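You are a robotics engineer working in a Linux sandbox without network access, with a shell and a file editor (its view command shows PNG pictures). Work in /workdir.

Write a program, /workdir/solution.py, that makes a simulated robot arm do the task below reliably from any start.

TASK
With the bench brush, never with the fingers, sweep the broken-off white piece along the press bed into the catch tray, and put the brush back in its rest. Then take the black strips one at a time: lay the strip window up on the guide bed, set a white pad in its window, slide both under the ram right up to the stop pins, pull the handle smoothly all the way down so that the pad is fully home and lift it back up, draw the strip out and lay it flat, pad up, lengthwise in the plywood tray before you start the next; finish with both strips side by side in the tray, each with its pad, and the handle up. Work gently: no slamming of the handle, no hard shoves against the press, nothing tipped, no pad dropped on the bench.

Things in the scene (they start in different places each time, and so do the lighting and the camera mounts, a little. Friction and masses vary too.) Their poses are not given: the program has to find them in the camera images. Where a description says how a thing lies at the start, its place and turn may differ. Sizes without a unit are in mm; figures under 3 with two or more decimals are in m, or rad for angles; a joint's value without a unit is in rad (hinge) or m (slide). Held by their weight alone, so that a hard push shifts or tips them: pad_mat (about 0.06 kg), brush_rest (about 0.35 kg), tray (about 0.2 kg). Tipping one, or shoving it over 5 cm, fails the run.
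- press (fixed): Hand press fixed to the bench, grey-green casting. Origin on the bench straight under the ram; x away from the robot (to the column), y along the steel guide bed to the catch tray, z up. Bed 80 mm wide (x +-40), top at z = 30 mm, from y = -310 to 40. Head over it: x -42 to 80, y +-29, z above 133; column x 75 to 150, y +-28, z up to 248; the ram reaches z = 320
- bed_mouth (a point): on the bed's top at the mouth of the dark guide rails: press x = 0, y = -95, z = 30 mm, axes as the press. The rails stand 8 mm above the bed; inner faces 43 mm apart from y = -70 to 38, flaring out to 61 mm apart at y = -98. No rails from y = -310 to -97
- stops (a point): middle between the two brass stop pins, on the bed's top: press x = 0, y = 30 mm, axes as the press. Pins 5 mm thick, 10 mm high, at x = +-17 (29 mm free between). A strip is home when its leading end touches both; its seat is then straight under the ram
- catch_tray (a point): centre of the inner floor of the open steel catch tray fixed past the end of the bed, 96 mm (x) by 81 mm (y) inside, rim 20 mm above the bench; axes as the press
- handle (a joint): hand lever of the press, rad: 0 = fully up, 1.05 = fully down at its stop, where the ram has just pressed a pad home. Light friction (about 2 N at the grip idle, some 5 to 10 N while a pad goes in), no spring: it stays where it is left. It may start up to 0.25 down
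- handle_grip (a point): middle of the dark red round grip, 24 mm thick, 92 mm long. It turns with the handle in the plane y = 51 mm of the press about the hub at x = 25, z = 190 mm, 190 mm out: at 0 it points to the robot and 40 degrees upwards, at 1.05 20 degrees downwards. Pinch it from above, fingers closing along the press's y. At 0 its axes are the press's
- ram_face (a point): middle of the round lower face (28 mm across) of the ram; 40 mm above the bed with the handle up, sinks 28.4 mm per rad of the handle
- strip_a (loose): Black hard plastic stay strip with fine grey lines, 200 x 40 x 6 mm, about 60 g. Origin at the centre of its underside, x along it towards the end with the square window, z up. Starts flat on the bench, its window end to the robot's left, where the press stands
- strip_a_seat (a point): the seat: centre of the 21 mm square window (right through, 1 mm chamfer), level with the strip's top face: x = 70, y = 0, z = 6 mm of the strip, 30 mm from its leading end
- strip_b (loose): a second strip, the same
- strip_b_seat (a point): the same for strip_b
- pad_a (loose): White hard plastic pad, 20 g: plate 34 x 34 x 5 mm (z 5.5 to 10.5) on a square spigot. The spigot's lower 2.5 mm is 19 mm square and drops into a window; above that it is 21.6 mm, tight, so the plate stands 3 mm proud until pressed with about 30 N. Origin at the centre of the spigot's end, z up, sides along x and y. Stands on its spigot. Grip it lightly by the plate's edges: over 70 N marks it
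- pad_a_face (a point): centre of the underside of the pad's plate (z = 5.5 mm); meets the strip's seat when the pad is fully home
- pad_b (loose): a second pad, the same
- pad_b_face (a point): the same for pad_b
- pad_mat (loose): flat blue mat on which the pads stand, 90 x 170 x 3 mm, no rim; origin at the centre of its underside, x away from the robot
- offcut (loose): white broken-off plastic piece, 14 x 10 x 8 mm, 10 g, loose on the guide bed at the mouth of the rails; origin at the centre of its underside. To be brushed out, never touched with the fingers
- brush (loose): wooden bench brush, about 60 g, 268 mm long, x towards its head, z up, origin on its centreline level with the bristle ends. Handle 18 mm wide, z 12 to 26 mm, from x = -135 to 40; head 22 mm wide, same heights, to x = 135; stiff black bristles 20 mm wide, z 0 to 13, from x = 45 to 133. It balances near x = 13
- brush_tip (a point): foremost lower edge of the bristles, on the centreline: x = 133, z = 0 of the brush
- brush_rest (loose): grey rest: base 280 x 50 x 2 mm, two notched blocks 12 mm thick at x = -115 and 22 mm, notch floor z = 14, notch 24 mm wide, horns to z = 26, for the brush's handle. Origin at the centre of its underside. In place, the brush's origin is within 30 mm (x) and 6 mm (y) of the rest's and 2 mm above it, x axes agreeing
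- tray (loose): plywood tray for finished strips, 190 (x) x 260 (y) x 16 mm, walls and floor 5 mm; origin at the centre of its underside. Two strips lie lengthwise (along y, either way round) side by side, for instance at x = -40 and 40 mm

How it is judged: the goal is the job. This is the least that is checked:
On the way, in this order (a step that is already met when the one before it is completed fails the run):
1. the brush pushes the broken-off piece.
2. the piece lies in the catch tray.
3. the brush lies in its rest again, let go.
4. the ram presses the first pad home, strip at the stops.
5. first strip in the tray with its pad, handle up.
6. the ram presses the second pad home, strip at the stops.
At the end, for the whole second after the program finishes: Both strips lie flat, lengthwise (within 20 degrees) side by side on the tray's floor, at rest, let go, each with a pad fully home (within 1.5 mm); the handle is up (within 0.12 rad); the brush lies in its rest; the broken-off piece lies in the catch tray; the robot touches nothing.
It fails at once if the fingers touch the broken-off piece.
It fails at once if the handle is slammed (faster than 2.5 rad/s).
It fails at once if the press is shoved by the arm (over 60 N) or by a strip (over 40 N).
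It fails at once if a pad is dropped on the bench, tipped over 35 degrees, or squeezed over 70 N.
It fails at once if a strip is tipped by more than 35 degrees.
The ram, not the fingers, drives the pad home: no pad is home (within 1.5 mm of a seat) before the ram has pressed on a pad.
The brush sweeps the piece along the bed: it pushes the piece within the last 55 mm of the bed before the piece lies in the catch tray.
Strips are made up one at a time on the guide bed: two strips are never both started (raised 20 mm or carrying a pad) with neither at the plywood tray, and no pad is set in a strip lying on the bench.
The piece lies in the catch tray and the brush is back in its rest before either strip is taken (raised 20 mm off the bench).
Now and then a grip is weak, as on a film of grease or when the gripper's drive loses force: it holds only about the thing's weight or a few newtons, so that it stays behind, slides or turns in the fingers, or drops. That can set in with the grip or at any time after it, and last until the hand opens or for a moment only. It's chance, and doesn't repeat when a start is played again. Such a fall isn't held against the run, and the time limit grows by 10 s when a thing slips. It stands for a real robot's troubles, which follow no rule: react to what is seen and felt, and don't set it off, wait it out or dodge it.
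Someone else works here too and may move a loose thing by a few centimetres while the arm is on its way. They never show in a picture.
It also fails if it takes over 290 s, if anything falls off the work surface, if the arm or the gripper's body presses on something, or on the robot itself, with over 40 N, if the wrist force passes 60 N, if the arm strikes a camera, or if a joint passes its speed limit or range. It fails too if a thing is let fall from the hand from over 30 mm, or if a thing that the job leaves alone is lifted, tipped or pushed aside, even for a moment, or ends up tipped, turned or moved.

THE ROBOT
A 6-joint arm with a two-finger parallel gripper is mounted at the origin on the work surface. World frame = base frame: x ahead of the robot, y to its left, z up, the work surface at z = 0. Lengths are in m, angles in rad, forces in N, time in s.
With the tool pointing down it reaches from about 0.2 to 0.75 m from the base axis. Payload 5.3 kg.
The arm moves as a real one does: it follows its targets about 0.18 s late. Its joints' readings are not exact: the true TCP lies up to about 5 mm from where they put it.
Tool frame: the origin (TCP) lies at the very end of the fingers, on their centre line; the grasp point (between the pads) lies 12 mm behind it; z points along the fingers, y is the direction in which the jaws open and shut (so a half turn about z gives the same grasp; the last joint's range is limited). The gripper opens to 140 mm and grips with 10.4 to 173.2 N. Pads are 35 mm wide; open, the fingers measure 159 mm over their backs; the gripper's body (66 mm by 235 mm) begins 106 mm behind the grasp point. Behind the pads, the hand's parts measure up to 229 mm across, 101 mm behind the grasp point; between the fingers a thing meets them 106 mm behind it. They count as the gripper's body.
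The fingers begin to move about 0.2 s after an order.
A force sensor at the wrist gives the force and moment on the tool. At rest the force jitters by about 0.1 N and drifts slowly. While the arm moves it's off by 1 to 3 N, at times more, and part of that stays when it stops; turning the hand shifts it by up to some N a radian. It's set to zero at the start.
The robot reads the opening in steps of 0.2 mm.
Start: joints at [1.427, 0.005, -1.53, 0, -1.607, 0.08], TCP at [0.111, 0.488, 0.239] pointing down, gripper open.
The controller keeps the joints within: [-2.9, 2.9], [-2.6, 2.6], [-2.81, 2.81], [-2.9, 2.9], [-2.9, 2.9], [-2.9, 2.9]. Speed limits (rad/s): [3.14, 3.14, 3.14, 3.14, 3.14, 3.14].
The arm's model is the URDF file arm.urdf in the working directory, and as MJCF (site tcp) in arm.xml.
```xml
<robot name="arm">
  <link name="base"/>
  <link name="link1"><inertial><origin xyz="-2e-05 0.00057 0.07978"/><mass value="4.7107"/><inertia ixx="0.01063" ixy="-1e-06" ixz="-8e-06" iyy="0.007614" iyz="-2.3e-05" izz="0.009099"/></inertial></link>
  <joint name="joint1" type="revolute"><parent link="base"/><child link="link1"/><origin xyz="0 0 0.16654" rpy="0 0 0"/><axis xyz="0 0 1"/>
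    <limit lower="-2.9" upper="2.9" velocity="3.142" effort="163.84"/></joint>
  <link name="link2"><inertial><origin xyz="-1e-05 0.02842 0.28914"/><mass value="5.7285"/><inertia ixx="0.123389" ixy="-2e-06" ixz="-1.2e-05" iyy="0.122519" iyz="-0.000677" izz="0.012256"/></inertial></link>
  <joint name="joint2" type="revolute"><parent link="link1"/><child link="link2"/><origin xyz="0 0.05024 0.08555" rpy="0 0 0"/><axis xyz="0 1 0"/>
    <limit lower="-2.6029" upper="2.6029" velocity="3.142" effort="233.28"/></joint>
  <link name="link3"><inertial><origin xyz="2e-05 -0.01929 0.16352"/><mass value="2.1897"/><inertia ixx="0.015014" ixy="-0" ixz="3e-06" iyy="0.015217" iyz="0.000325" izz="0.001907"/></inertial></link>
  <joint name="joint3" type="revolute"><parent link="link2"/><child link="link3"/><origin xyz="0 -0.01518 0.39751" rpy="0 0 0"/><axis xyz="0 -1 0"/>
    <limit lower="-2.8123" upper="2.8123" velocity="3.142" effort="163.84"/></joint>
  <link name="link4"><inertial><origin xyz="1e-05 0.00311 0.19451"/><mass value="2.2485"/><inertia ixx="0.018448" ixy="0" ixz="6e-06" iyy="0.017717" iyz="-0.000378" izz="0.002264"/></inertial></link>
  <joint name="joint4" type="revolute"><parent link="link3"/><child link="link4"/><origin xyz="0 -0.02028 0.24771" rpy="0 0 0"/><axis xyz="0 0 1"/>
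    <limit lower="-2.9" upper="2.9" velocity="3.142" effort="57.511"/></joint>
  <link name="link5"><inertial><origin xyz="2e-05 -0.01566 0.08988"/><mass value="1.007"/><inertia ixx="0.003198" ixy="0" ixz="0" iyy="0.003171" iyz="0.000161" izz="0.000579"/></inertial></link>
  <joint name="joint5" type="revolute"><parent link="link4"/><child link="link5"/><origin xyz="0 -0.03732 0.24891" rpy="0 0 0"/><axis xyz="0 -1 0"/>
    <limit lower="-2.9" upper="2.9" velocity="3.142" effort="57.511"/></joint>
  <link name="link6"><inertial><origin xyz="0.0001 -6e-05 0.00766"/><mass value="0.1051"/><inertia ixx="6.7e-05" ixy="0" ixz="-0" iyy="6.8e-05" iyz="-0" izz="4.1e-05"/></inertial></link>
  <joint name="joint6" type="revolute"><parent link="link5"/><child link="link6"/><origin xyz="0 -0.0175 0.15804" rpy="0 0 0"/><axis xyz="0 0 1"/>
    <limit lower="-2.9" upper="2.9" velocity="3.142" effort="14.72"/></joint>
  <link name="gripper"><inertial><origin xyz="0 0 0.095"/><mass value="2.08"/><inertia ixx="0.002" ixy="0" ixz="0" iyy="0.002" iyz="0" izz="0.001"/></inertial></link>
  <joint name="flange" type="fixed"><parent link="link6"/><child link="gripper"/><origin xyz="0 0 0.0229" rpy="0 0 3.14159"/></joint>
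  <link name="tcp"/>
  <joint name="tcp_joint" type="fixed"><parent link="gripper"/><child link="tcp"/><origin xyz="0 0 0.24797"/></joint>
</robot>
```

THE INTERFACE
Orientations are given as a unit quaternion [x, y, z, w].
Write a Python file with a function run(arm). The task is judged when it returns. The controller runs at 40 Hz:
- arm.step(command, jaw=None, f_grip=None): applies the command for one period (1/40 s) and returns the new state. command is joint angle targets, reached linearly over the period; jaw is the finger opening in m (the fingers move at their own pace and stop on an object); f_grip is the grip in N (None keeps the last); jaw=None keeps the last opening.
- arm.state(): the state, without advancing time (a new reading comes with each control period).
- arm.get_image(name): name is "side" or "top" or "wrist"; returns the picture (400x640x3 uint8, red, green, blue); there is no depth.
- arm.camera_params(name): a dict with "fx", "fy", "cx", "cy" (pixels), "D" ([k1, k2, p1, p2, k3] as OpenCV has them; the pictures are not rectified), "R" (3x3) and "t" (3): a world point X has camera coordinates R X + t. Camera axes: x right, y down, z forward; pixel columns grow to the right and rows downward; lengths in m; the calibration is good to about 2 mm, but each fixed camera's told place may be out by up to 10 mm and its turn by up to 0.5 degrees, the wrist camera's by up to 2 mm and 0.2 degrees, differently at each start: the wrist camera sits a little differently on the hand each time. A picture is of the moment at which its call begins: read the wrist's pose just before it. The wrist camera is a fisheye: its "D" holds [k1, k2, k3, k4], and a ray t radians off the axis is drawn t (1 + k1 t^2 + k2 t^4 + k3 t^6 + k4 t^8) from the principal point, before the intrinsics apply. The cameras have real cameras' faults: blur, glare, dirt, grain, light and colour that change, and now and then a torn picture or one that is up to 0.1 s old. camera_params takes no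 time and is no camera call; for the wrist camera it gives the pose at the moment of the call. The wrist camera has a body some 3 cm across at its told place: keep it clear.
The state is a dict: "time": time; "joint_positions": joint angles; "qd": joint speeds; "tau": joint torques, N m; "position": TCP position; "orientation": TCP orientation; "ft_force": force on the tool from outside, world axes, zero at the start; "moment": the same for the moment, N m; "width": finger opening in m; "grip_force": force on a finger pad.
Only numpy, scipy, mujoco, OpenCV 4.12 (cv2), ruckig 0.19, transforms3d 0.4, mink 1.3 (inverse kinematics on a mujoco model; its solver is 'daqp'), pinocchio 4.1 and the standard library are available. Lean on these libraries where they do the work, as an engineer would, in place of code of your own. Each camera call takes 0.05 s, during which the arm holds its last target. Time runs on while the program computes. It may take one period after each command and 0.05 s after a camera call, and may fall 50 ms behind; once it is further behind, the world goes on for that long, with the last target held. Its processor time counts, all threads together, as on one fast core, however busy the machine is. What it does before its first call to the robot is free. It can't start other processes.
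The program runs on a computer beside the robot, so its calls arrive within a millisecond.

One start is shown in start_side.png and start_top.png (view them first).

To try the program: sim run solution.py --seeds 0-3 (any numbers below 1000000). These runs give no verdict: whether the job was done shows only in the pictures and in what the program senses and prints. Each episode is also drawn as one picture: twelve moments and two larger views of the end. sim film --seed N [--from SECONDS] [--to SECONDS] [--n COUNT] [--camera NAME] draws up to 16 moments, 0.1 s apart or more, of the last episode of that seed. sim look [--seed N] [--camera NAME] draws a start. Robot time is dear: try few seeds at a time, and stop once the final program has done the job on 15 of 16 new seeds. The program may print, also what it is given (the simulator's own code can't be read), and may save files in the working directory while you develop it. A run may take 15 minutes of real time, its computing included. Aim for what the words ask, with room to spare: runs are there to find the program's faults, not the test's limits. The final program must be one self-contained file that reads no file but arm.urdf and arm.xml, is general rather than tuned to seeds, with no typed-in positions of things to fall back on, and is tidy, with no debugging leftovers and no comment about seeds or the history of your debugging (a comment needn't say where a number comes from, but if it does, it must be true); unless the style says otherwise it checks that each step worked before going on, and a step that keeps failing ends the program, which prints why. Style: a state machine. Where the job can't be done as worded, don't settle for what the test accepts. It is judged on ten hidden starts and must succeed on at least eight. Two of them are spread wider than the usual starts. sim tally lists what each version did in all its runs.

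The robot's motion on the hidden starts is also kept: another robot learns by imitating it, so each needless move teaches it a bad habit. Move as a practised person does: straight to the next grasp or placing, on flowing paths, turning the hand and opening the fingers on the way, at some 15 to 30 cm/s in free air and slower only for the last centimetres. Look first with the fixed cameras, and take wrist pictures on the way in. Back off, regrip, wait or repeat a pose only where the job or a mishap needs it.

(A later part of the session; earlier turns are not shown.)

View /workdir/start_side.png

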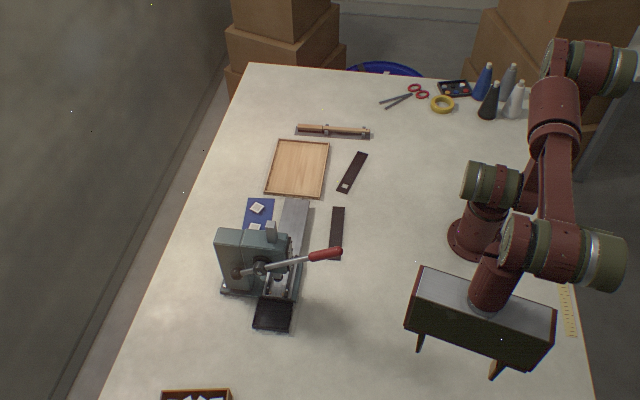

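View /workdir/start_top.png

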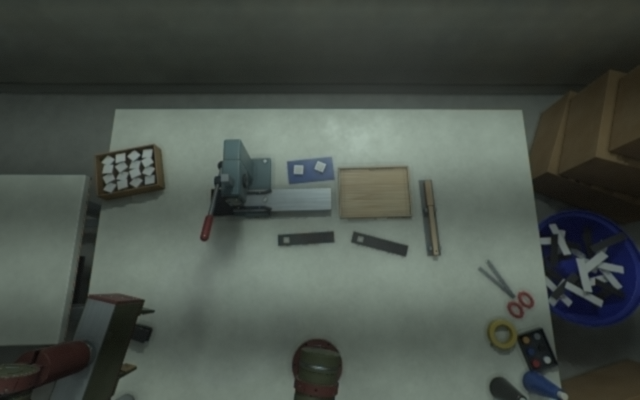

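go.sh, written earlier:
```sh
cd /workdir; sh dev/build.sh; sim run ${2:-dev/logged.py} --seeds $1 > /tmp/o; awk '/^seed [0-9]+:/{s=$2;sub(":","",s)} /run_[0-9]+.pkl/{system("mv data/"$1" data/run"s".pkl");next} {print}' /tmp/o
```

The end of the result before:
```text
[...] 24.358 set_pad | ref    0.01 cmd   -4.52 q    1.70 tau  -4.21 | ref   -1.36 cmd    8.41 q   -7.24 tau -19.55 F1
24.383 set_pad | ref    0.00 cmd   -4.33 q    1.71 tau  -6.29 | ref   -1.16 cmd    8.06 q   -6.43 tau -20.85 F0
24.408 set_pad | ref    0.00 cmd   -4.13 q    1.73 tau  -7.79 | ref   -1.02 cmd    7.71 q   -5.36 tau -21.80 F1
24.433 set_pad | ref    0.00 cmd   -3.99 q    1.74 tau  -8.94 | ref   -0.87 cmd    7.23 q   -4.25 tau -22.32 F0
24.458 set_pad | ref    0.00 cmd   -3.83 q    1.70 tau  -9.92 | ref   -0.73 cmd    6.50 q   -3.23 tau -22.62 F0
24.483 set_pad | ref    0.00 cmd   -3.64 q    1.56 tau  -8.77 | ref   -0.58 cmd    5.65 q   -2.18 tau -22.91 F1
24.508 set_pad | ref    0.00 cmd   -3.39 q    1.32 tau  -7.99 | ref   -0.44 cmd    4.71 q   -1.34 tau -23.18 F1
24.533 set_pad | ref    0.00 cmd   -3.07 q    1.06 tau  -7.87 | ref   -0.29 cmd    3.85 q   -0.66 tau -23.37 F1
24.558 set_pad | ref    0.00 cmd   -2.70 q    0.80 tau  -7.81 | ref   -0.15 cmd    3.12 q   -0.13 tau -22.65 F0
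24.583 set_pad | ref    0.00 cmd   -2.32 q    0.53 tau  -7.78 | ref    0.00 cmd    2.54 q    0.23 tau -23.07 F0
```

```bash
cd /workdir && python - <<'EOF'
exec(open('dev/off.py').read())
T=load('9')['ticks']
for t in T:
    if t[1]=='stow' and np.linalg.norm(t[4])>9: print('%.2f'%t[0],np.round(t[3]*1e3,1),np.round(t[4],1),t[5],t[6])
EOF
python dev/log.py 9 | awk '$1>39 && $1<45' | cut -c1-150;python dev/log.py 9 | awk '$1>79' | cut -c1-150; python dev/mv.py 9:10 9:11 9:12 10:11
```

View /workdir/pics/a.png

```text
43.81 [ 602.8 -305.6    3.4] [-5.1  0.  14.2] 0.039639 39.929460883140564
43.83 [ 602.9 -305.6    3.4] [-5.9  1.1 23.7] 0.039639 39.93897557258606
43.86 [ 602.9 -305.6    3.4] [-5.5  0.5 17.4] 0.039639 39.9329799413681
43.88 [ 602.9 -305.7    3.5] [-5.1  0.3 14.4] 0.039639 39.93103623390198
43.91 [ 602.9 -305.7    3.5] [-4.7 -0.2 12.1] 0.039639 39.92975950241089
43.93 [ 602.9 -305.6    3.5] [-4.3 -0.5 10.5] 0.039639 39.92875814437866
43.96 [ 602.8 -305.7    3.5] [-4.1 -0.7  9.3] 0.039639 39.927300810813904
 40.01   view 32 ()
 40.01     find PADDED_STRIP ('(528.2 186.6 28.2 y90.98 p-0.00)', 's0.95 v0.40 sc0.19')
 40.48     feel False (528.3 113.0 28.6 y91.34 p-0.05) err [-0.7  0.5]
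 40.86     held (74.4 0.0 -0.5 y0.00 p0.06) w 39.6
 40.86 == stow
 42.08   view 33 ()
 42.08     grip True (73.6 0.0 -0.5 y0.00 p0.06) [('(-0.8 -0.6 0.0 y-0.00 p-0.05)', '0.96')]
 42.58   view 34 ()
 42.58     grip True (73.5 0.0 -0.5 y0.00 p0.06) [('(-0.1 -0.5 0.0 y0.00 p-0.06)', '0.86')]
 43.13   view 35 ()
 43.13     grip True (74.4 0.0 -0.5 y0.00 p0.06) [('(0.9 -0.4 -0.0 y0.00 p-1.03)', '0.80'), ('(-1.8 -0.7 0.2 y0.00 p5.42)', '0.49'), ('(-1.2 -0.4 0.3 
 43.13     find TRAY ('(566.3 -229.8 -1.8 y-0.91 p-0.00)', 's1.00 v0.73 sc0.42')
 43.21   view 36 ()
 43.21     grip True (72.6 0.0 -0.5 y0.00 p0.06) [('(-1.7 -0.4 0.0 y0.00 p-0.58)', '0.87')]
 43.21     find TRAY ('(566.1 -233.3 -1.8 y-1.00 p-0.00)', 's0.96 v0.73 sc0.37')
 43.76     feel True (602.9 -305.6 3.6 y89.00 p-0.11) err [-1.   0.9]
 43.76     high 0.03
 44.01   view 37 ()
 44.01     find PADDED_STRIP ('(604.6 -231.9 3.2 y88.66 p-0.00)', 's0.85 v0.97 sc0.44')
 44.01 == next_strip
 44.01 == take_strip
 79.41   view 53 ('side',)
 79.41     handle 0.007
 79.41 == take_strip
 81.16   view 54 ()
 81.16     find PADDED_STRIP ('(527.9 187.6 28.2 y90.87 p-0.00)', 's1.00 v0.40 sc0.21')
 81.63     feel False (528.3 113.0 28.7 y91.35 p-0.05) err [-0.6  0.6]
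 82.01     held (74.4 0.0 -0.5 y0.00 p0.06) w 39.4
 82.01 == stow
 83.23   view 55 ()
 83.23     grip True (74.1 0.0 -0.5 y0.00 p0.06) [('(-0.2 -0.3 0.0 y-0.00 p0.11)', '0.89')]
 83.73   view 56 ()
 83.73     grip True (74.0 0.0 -0.5 y0.00 p0.06) [('(-0.1 -0.3 0.0 y-0.00 p0.07)', '0.88')]
 84.26   view 57 ()
 84.26     grip True (75.0 0.0 -0.5 y0.00 p0.06) [('(1.0 -0.1 -0.0 y-0.00 p-0.90)', '0.89')]
 84.26     find TRAY ('(565.8 -230.6 -1.8 y-0.91 p-0.00)', 's1.00 v0.76 sc0.44')
 85.01     feel True (526.4 -304.5 3.7 y89.10 p-0.06) err [0.8 0.4]
 85.01     high -0.03
 85.26   view 58 ()
 85.26     find PADDED_STRIP ('(527.8 -230.5 3.2 y88.91 p-0.00)', 's0.87 v0.97 sc0.41')
 85.26 == next_strip
 86.21 ** Done: the bed is swept and both strips lie in the tray with their pads pressed home.
```

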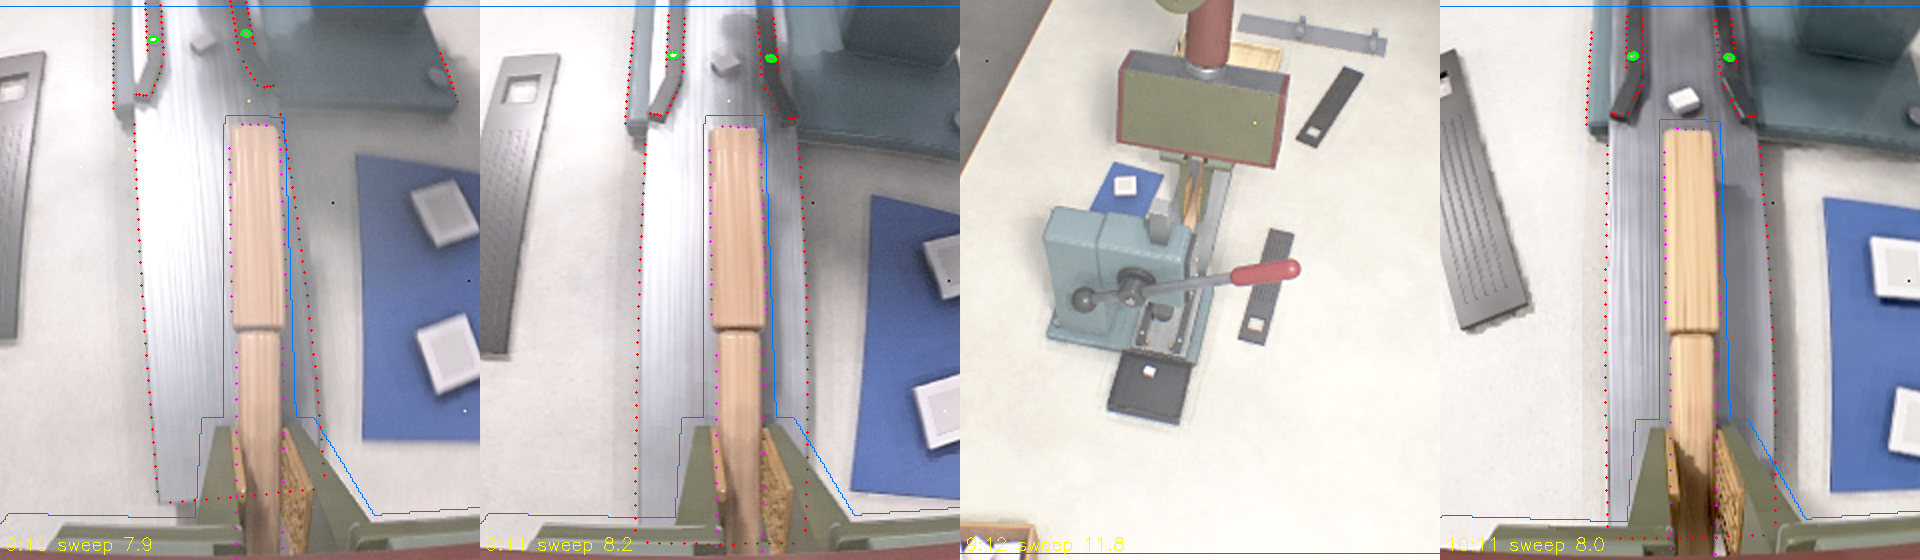

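```bash
cd /workdir && cat > /tmp/e.py <<'EOF'
import sys;sys.path.insert(0,'/workdir/dev');from ed import edit
edit('p3_job.py',
('    def tick(self):','        for stroke in self.strokes:'),'''    def tick(self, periods=1):
        """Run one control period, watching for bumps and slips; the target will stand for so many periods."""
        due = self.arm.state()["time"] + periods * PERIOD - self.clock
        elapsed = np.clip(due, PERIOD, (periods + 1) * PERIOD)
        late = due - elapsed
''',
'GIVE * PERIOD * push','GIVE * elapsed * push',
'self.led_target(self.joints.q - before, elapsed)','self.led_target(self.joints.q - before, elapsed, SERVO_LAG - (periods - 1) * PERIOD / 2)',
'def led_target(self, change, elapsed):','def led_target(self, change, elapsed, lead):',
'change * SERVO_LAG / elapsed','change * lead / elapsed',
'            if self.yielding is None:\n                error','            if self.yielding is None and np.abs(change).max() < 0.04 * elapsed:\n                error',
'''        self.state = self.arm.state()
        params''','''        if self.strokes:
            self.tick(3)
        params''',
'''        images = [self.arm''','''        if self.strokes:
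            self.tick(3)
        images = [self.arm''',
('        for model in (thing.model, thing.model.either_way())','    def locate(self'),'''        least_seen = 0.6 if thing.model is PAD else 0.2

        def fitted(model, pose):
            fit = view.fit(model, self.settle(thing, pose), ON_PLANE)
            return view.fit(model, self.settle(thing, fit.pose), ON_PLANE, (2,))

        for model in (thing.model, thing.model.either_way())[:1 + view.fisheye]:
            for score, pose in view.search(model, guess, reach, angles, cell, 1 + len(twins), 0.03):
                if score < (0.0 if view.fisheye else 0.3) or any(gap(pose, twin.pose) < 0.025 for twin in twins):
                    continue
                fit = fitted(model, pose)
                if fit.support < 0.85 and view.fisheye:     # it may have caught a shadow's edge
                    others = [guess, fit.pose @ frame(y=3 * MM), fit.pose @ frame(y=-3 * MM)]
                    fit = max(fit, *(fitted(model, other) for other in others),
                              key=lambda rival: rival.support * min(rival.seen / (fit.seen + 1e-6), 1.0))
                if fit.support > 0.6 and fit.seen > least_seen:
                    return fit
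        return None

''',
('    def check_grip(','    def draw_back'),'''    def hide_held(self, view):
        view.hide(view.hand @ self.held, np.add(self.target.solids[0], (-3, 3, -2, 2, 0, 0)))

    def check_grip(self, view):
        """Update where a held brush or strip sits in the fingers, then leave it out of the view.

        Raises Mishap if it has turned.
        """
        expected = view.hand @ self.held
        pivot = between(expected, view.hand)[:3, 3]
        model = self.target.model.about(pivot)
        freedom = (3 * MM, 0.5 * MM, 0, 0, 0.02, 0)
        guess = expected @ frame(*pivot)
        fit = view.fit(model, guess, freedom, (6, 3, 2))
        if fit.support < 0.8:
            guesses = [guess @ frame(pitch=tilt) for tilt in (0.12, 0.24, -0.12)]
            guesses.append(view.search(model, guess, (0.04, 0.0), [0.0], 2 * MM)[0][1])
            rival = max((view.fit(model, other, freedom, (3, 2)) for other in guesses), key=lambda fit: fit.support)
            if rival.support > max(fit.support + 0.15, 0.8):
                fit = rival
        if fit.support > 0.7:
            change = between(expected, fit.pose @ frame(*-pivot))
            if abs(pitch_of(change)) > (0.2 if self.astray else 0.07):
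                self.robot.brake()
                raise Mishap("it has turned in the fingers", take_afresh=True)
            self.held = self.held @ frame(change[0, 3])
        self.hide_held(view)

''',
'while span(robot.goal - robot.pose) > 0.2:','while self.target.model is not PAD and span(robot.goal - robot.pose) > 0.2:',
'PAD_GRASP_HEIGHT = 5.2 * MM','PAD_GRASP_HEIGHT = 4.2 * MM',
'PAD_SEATED = ','SPIGOT_DROP = 2.5 * MM      # how far a pad drops into a window by its own weight\nPAD_SEATED = ',
('    def set_pad(self)','    def slide_in'),'''    def bring_pad(self):
        robot, seat = self.robot, self.strip.pose @ PAD_SEATED

        def strip_is_there(view):
            self.hide_held(view)
            return self.window_end_in_place(view)

        self.carry(seat)
        robot.go(self.holding_at(raised(seat, 9 * MM) @ frame(*PROBES[0])), NEAR, 0.045)
        robot.arrive_over(0.5 * MM)
        if self.strip.placed is not None and not self.confirm(strip_is_there):
            raise Redo("the strip is not where it was laid", self.find_strip_again)
        return self.set_pad

    def set_pad(self):
        """Lower the pad into the window; if it stays up on the strip, try round about."""
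        robot, pad, seat = self.robot, self.pad, self.strip.pose @ PAD_SEATED

        def is_seated(view):
            self.locate_press(view)
            fit = view.fit(PAD, pad.pose, (2 * MM, 2 * MM, 0, 0.1, 0, 0))
            return fit.support > 0.5 and gap(fit.pose, pad.pose) < 3 * MM

        for spot in PROBES:
            high = self.set_down(seat @ frame(*spot), 5.5 * MM, 0.007)
            if abs(high) < SPIGOT_DROP / 2:
                break
            robot.go(raised(robot.goal_frame, 3.5 * MM), NEAR)
            robot.finish()
            if abs(high - SPIGOT_DROP) > 0.7 * MM:
                raise Redo("the pad has slid in the fingers", self.gauge_pad)
        else:
            raise Redo("the pad does not go into the window", self.find_strip_again)
        self.let_go(0.056, LOOK_HEIGHT)
        if not self.confirm(is_seated):
            raise Mishap("the pad does not sit in the window")
        self.pads.remove(pad)
        self.stage, self.strip.model = "loaded", PADDED_STRIP
        return self.take_strip

    def gauge_pad(self):
        """Touch the pad on the strip beside the window to learn how high it now sits in the fingers."""
        robot = self.robot
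        top = self.strip.pose @ PAD_SEATED @ frame(-6 * MM, 0, SPIGOT_DROP)
        self.held = raised(self.held, -self.set_down(top, 7 * MM, 0.010))
        if -self.held[2, 3] < SPIGOT_DROP:
            raise Mishap("the pad sits too high in the fingers", take_afresh=True)
        robot.go(raised(robot.goal_frame, 3 * MM), NEAR)
        robot.finish()
        return self.set_pad

    def find_strip_again(self):
        """Carry the pad back along the strip until the window shows, and find the strip afresh."""
        robot, strip = self.robot, self.strip
        robot.go(raised(robot.goal_frame, 0.010), NEAR)

        def observe(view):
            self.hide_held(view)
            return self.locate(view, strip)

        strip.placed = None
        self.close_in(lambda: self.holding_at(strip.pose @ frame(-0.020, 0, 0.030)), observe, 1.5 * MM)
        return self.bring_pad

''',
'        self.take(20)\n        return self.set_pad','        self.take(20)\n        return self.bring_pad',
# a weak grip may give way while the thing is being put down
'''            self.held = None
        robot.release(thing.width''','''            self.held = None
        robot.release(thing.width''')
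edit('p4_log.py',"set_pad find_strip_again","bring_pad set_pad gauge_pad find_strip_again","def _tick(s,r):","def _tick(s,r,*a):")
EOF
python /tmp/e.py; sh dev/go.sh 11-14; python dev/sum.py 11 12 13 14; for s in 11 12 13 14; do python dev/log.py $s | grep -A1 "== set_pad" | grep feel; done
```

```text
seed 11: ran (77.78 s, 0.42 s of it while the program computed)
  peaks (forces smoothed over 0.04 s; joint_speed as a share of its limit): {'wrist_N': 23.48, 'joint_speed': 0.48}
  printed:
    76.3 Done: the bed is swept and both strips lie in the tray with their pads pressed home.
seed 12: ran (87.36 s, 0.51 s of it while the program computed)
  peaks (forces smoothed over 0.04 s; joint_speed as a share of its limit): {'wrist_N': 25.6, 'joint_speed': 0.48}
  printed:
    57.4 set_pad: the pad has slid in the fingers; trying again.
    58.8 gauge_pad: the pad sits too high in the fingers; trying again.
    63.9 set_pad: the pad has slid in the fingers; trying again.
    85.8 Done: the bed is swept and both strips lie in the tray with their pads pressed home.
seed 13: ran (98.22 s, 0.78 s of it while the program computed)
  peaks (forces smoothed over 0.04 s; joint_speed as a share of its limit): {'wrist_N': 20.69, 'joint_speed': 0.49}; upsets: ['strip_a was moved 32 mm at 2.3 s']
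  printed:
    6.6 sweep: it has turned in the fingers; trying again.
    56.8 stow: it slipped from the fingers; trying again.
    96.6 Done: the bed is swept and both strips lie in the tray with their pads pressed home.
seed 14: ran (77.53 s, 0.43 s of it while the program computed)
  peaks (forces smoothed over 0.04 s; joint_speed as a share of its limit): {'wrist_N': 24.04, 'joint_speed': 0.48}
  printed:
    76.0 Done: the bed is swept and both strips lie in the tray with their pads pressed home.
seed 11 drawn, picture: /workdir/pics/film_45_11.png
seed 12 drawn, picture: /workdir/pics/film_45_12.png
seed 13 drawn, picture: /workdir/pics/film_45_13.png
seed 14 drawn, picture: /workdir/pics/film_45_14.png
4 run
--11: 76s views 53 fix -1.2 -1.2 -0.7 floor -1.83 -1.80 | high 0.05 -0.13 -0.50 -0.15 -0.17 -0.46 -0.09 0.03
    home -0.2 -70.5 30.9 -0.1 -70.3 30.9 | handle 0.009 0.003 0.004 0.002 | swing True 0.986 dy -0.2 False -0.015 dy -0.2 True 0.997 dy 0.1 False 0.001 dy 0.1
    piece [ -2. -60.] [ -3. -60.] spots 0.32 NONE  pressfail 
    F return_brush 11 take_strip 12 pull_handle 20 lift_handle 27
    weak ['34.4:take_handle:9']
--12: 86s views 58 fix 0.9 -0.1 0.6 floor -1.82 -1.84 | high -0.05 -0.04 -0.47 -0.09 -0.11 -0.57 -1.32 -3.52 in the fingers; trying again. 1.95 4.39 1.88 0.30 -0.12
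    home -0.0 -70.0 30.8 0.0 -69.5 30.9 | handle 0.059 0.006 0.017 0.014 | swing True 1.018 dy -0.1 False 0.024 dy -0.1 True 1.015 dy -0.4 False 0.016 dy -0.4
    piece [ -1. -82.] [ -1. -83.] spots 0.44 NONE TRAY REST pressfail 
    F take_strip 13 pull_handle 22 lift_handle 27 stow 9 recover 9
--13: 97s views 65 fix 0.4 -1.5 0.3 floor -1.84 -1.80 | high -0.21 -0.05 -0.15 -1.07 -0.01 -0.09 -0.45 -0.05 0.94
    home -0.1 -70.3 30.9 -0.0 -70.1 30.8 | handle 0.079 0.004 0.003 0.005 | swing True 0.997 dy 0.3 False 0.001 dy 0.3 True 1.000 dy 0.3 False 0.002 dy 0.3
    piece [ -7. -66.] [ -3. -65.] spots 0.59 NONE MAT TRAY REST pressfail 
    F recover 10 return_brush 11 take_strip 13 take_handle 14 pull_handle 17 lift_handle 23 stow 11
--14: 76s views 51 fix -0.5 -0.8 -0.2 floor -1.84 -1.83 | high -0.00 -0.08 -0.68 0.01 -0.13 -0.54 0.04 -0.01
    home -0.0 -70.0 30.9 -0.1 -70.0 30.9 | handle 0.034 0.023 0.025 0.019 | swing True 1.017 dy -0.6 False 0.019 dy -0.6 True 1.023 dy -0.3 False 0.027 dy -0.3
    piece [  1. -72.] [  1. -71.] spots 0.23 NONE  pressfail 
    F return_brush 9 take_strip 12 take_handle 10 pull_handle 20 lift_handle 26 stow 9
    weak ['64.1:take_handle:8']
 26.67     feel True (513.3 149.7 35.1 y87.10 p0.01) err [-0.3  0.7]
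 56.82     feel True (511.8 152.3 35.2 y87.12 p0.01) err [-0.2  0.5]
 26.73     feel True (570.7 157.2 35.2 y88.05 p0.01) err [-0.2  0.4]
 57.16     feel True (569.7 158.4 34.0 y87.94 p-0.00) err [ 0.1 -0.1]
 62.88     feel True (569.7 158.4 37.5 y87.92 p-0.01) err [0.  0.2]
 65.81     feel True (569.5 158.5 37.7 y87.96 p0.00) err [-0.1  0.3]
 40.98     feel True (588.7 176.5 35.1 y88.55 p-0.06) err [-0.2  0.3]
 76.98     feel True (587.2 178.0 35.2 y88.64 p-0.08) err [-0.4  0.9]
 26.37     feel True (558.1 92.4 35.1 y91.88 p0.02) err [-0.1  0. ]
 56.37     feel True (556.0 94.3 35.4 y91.83 p0.08) err [-0.1  0.4]
```

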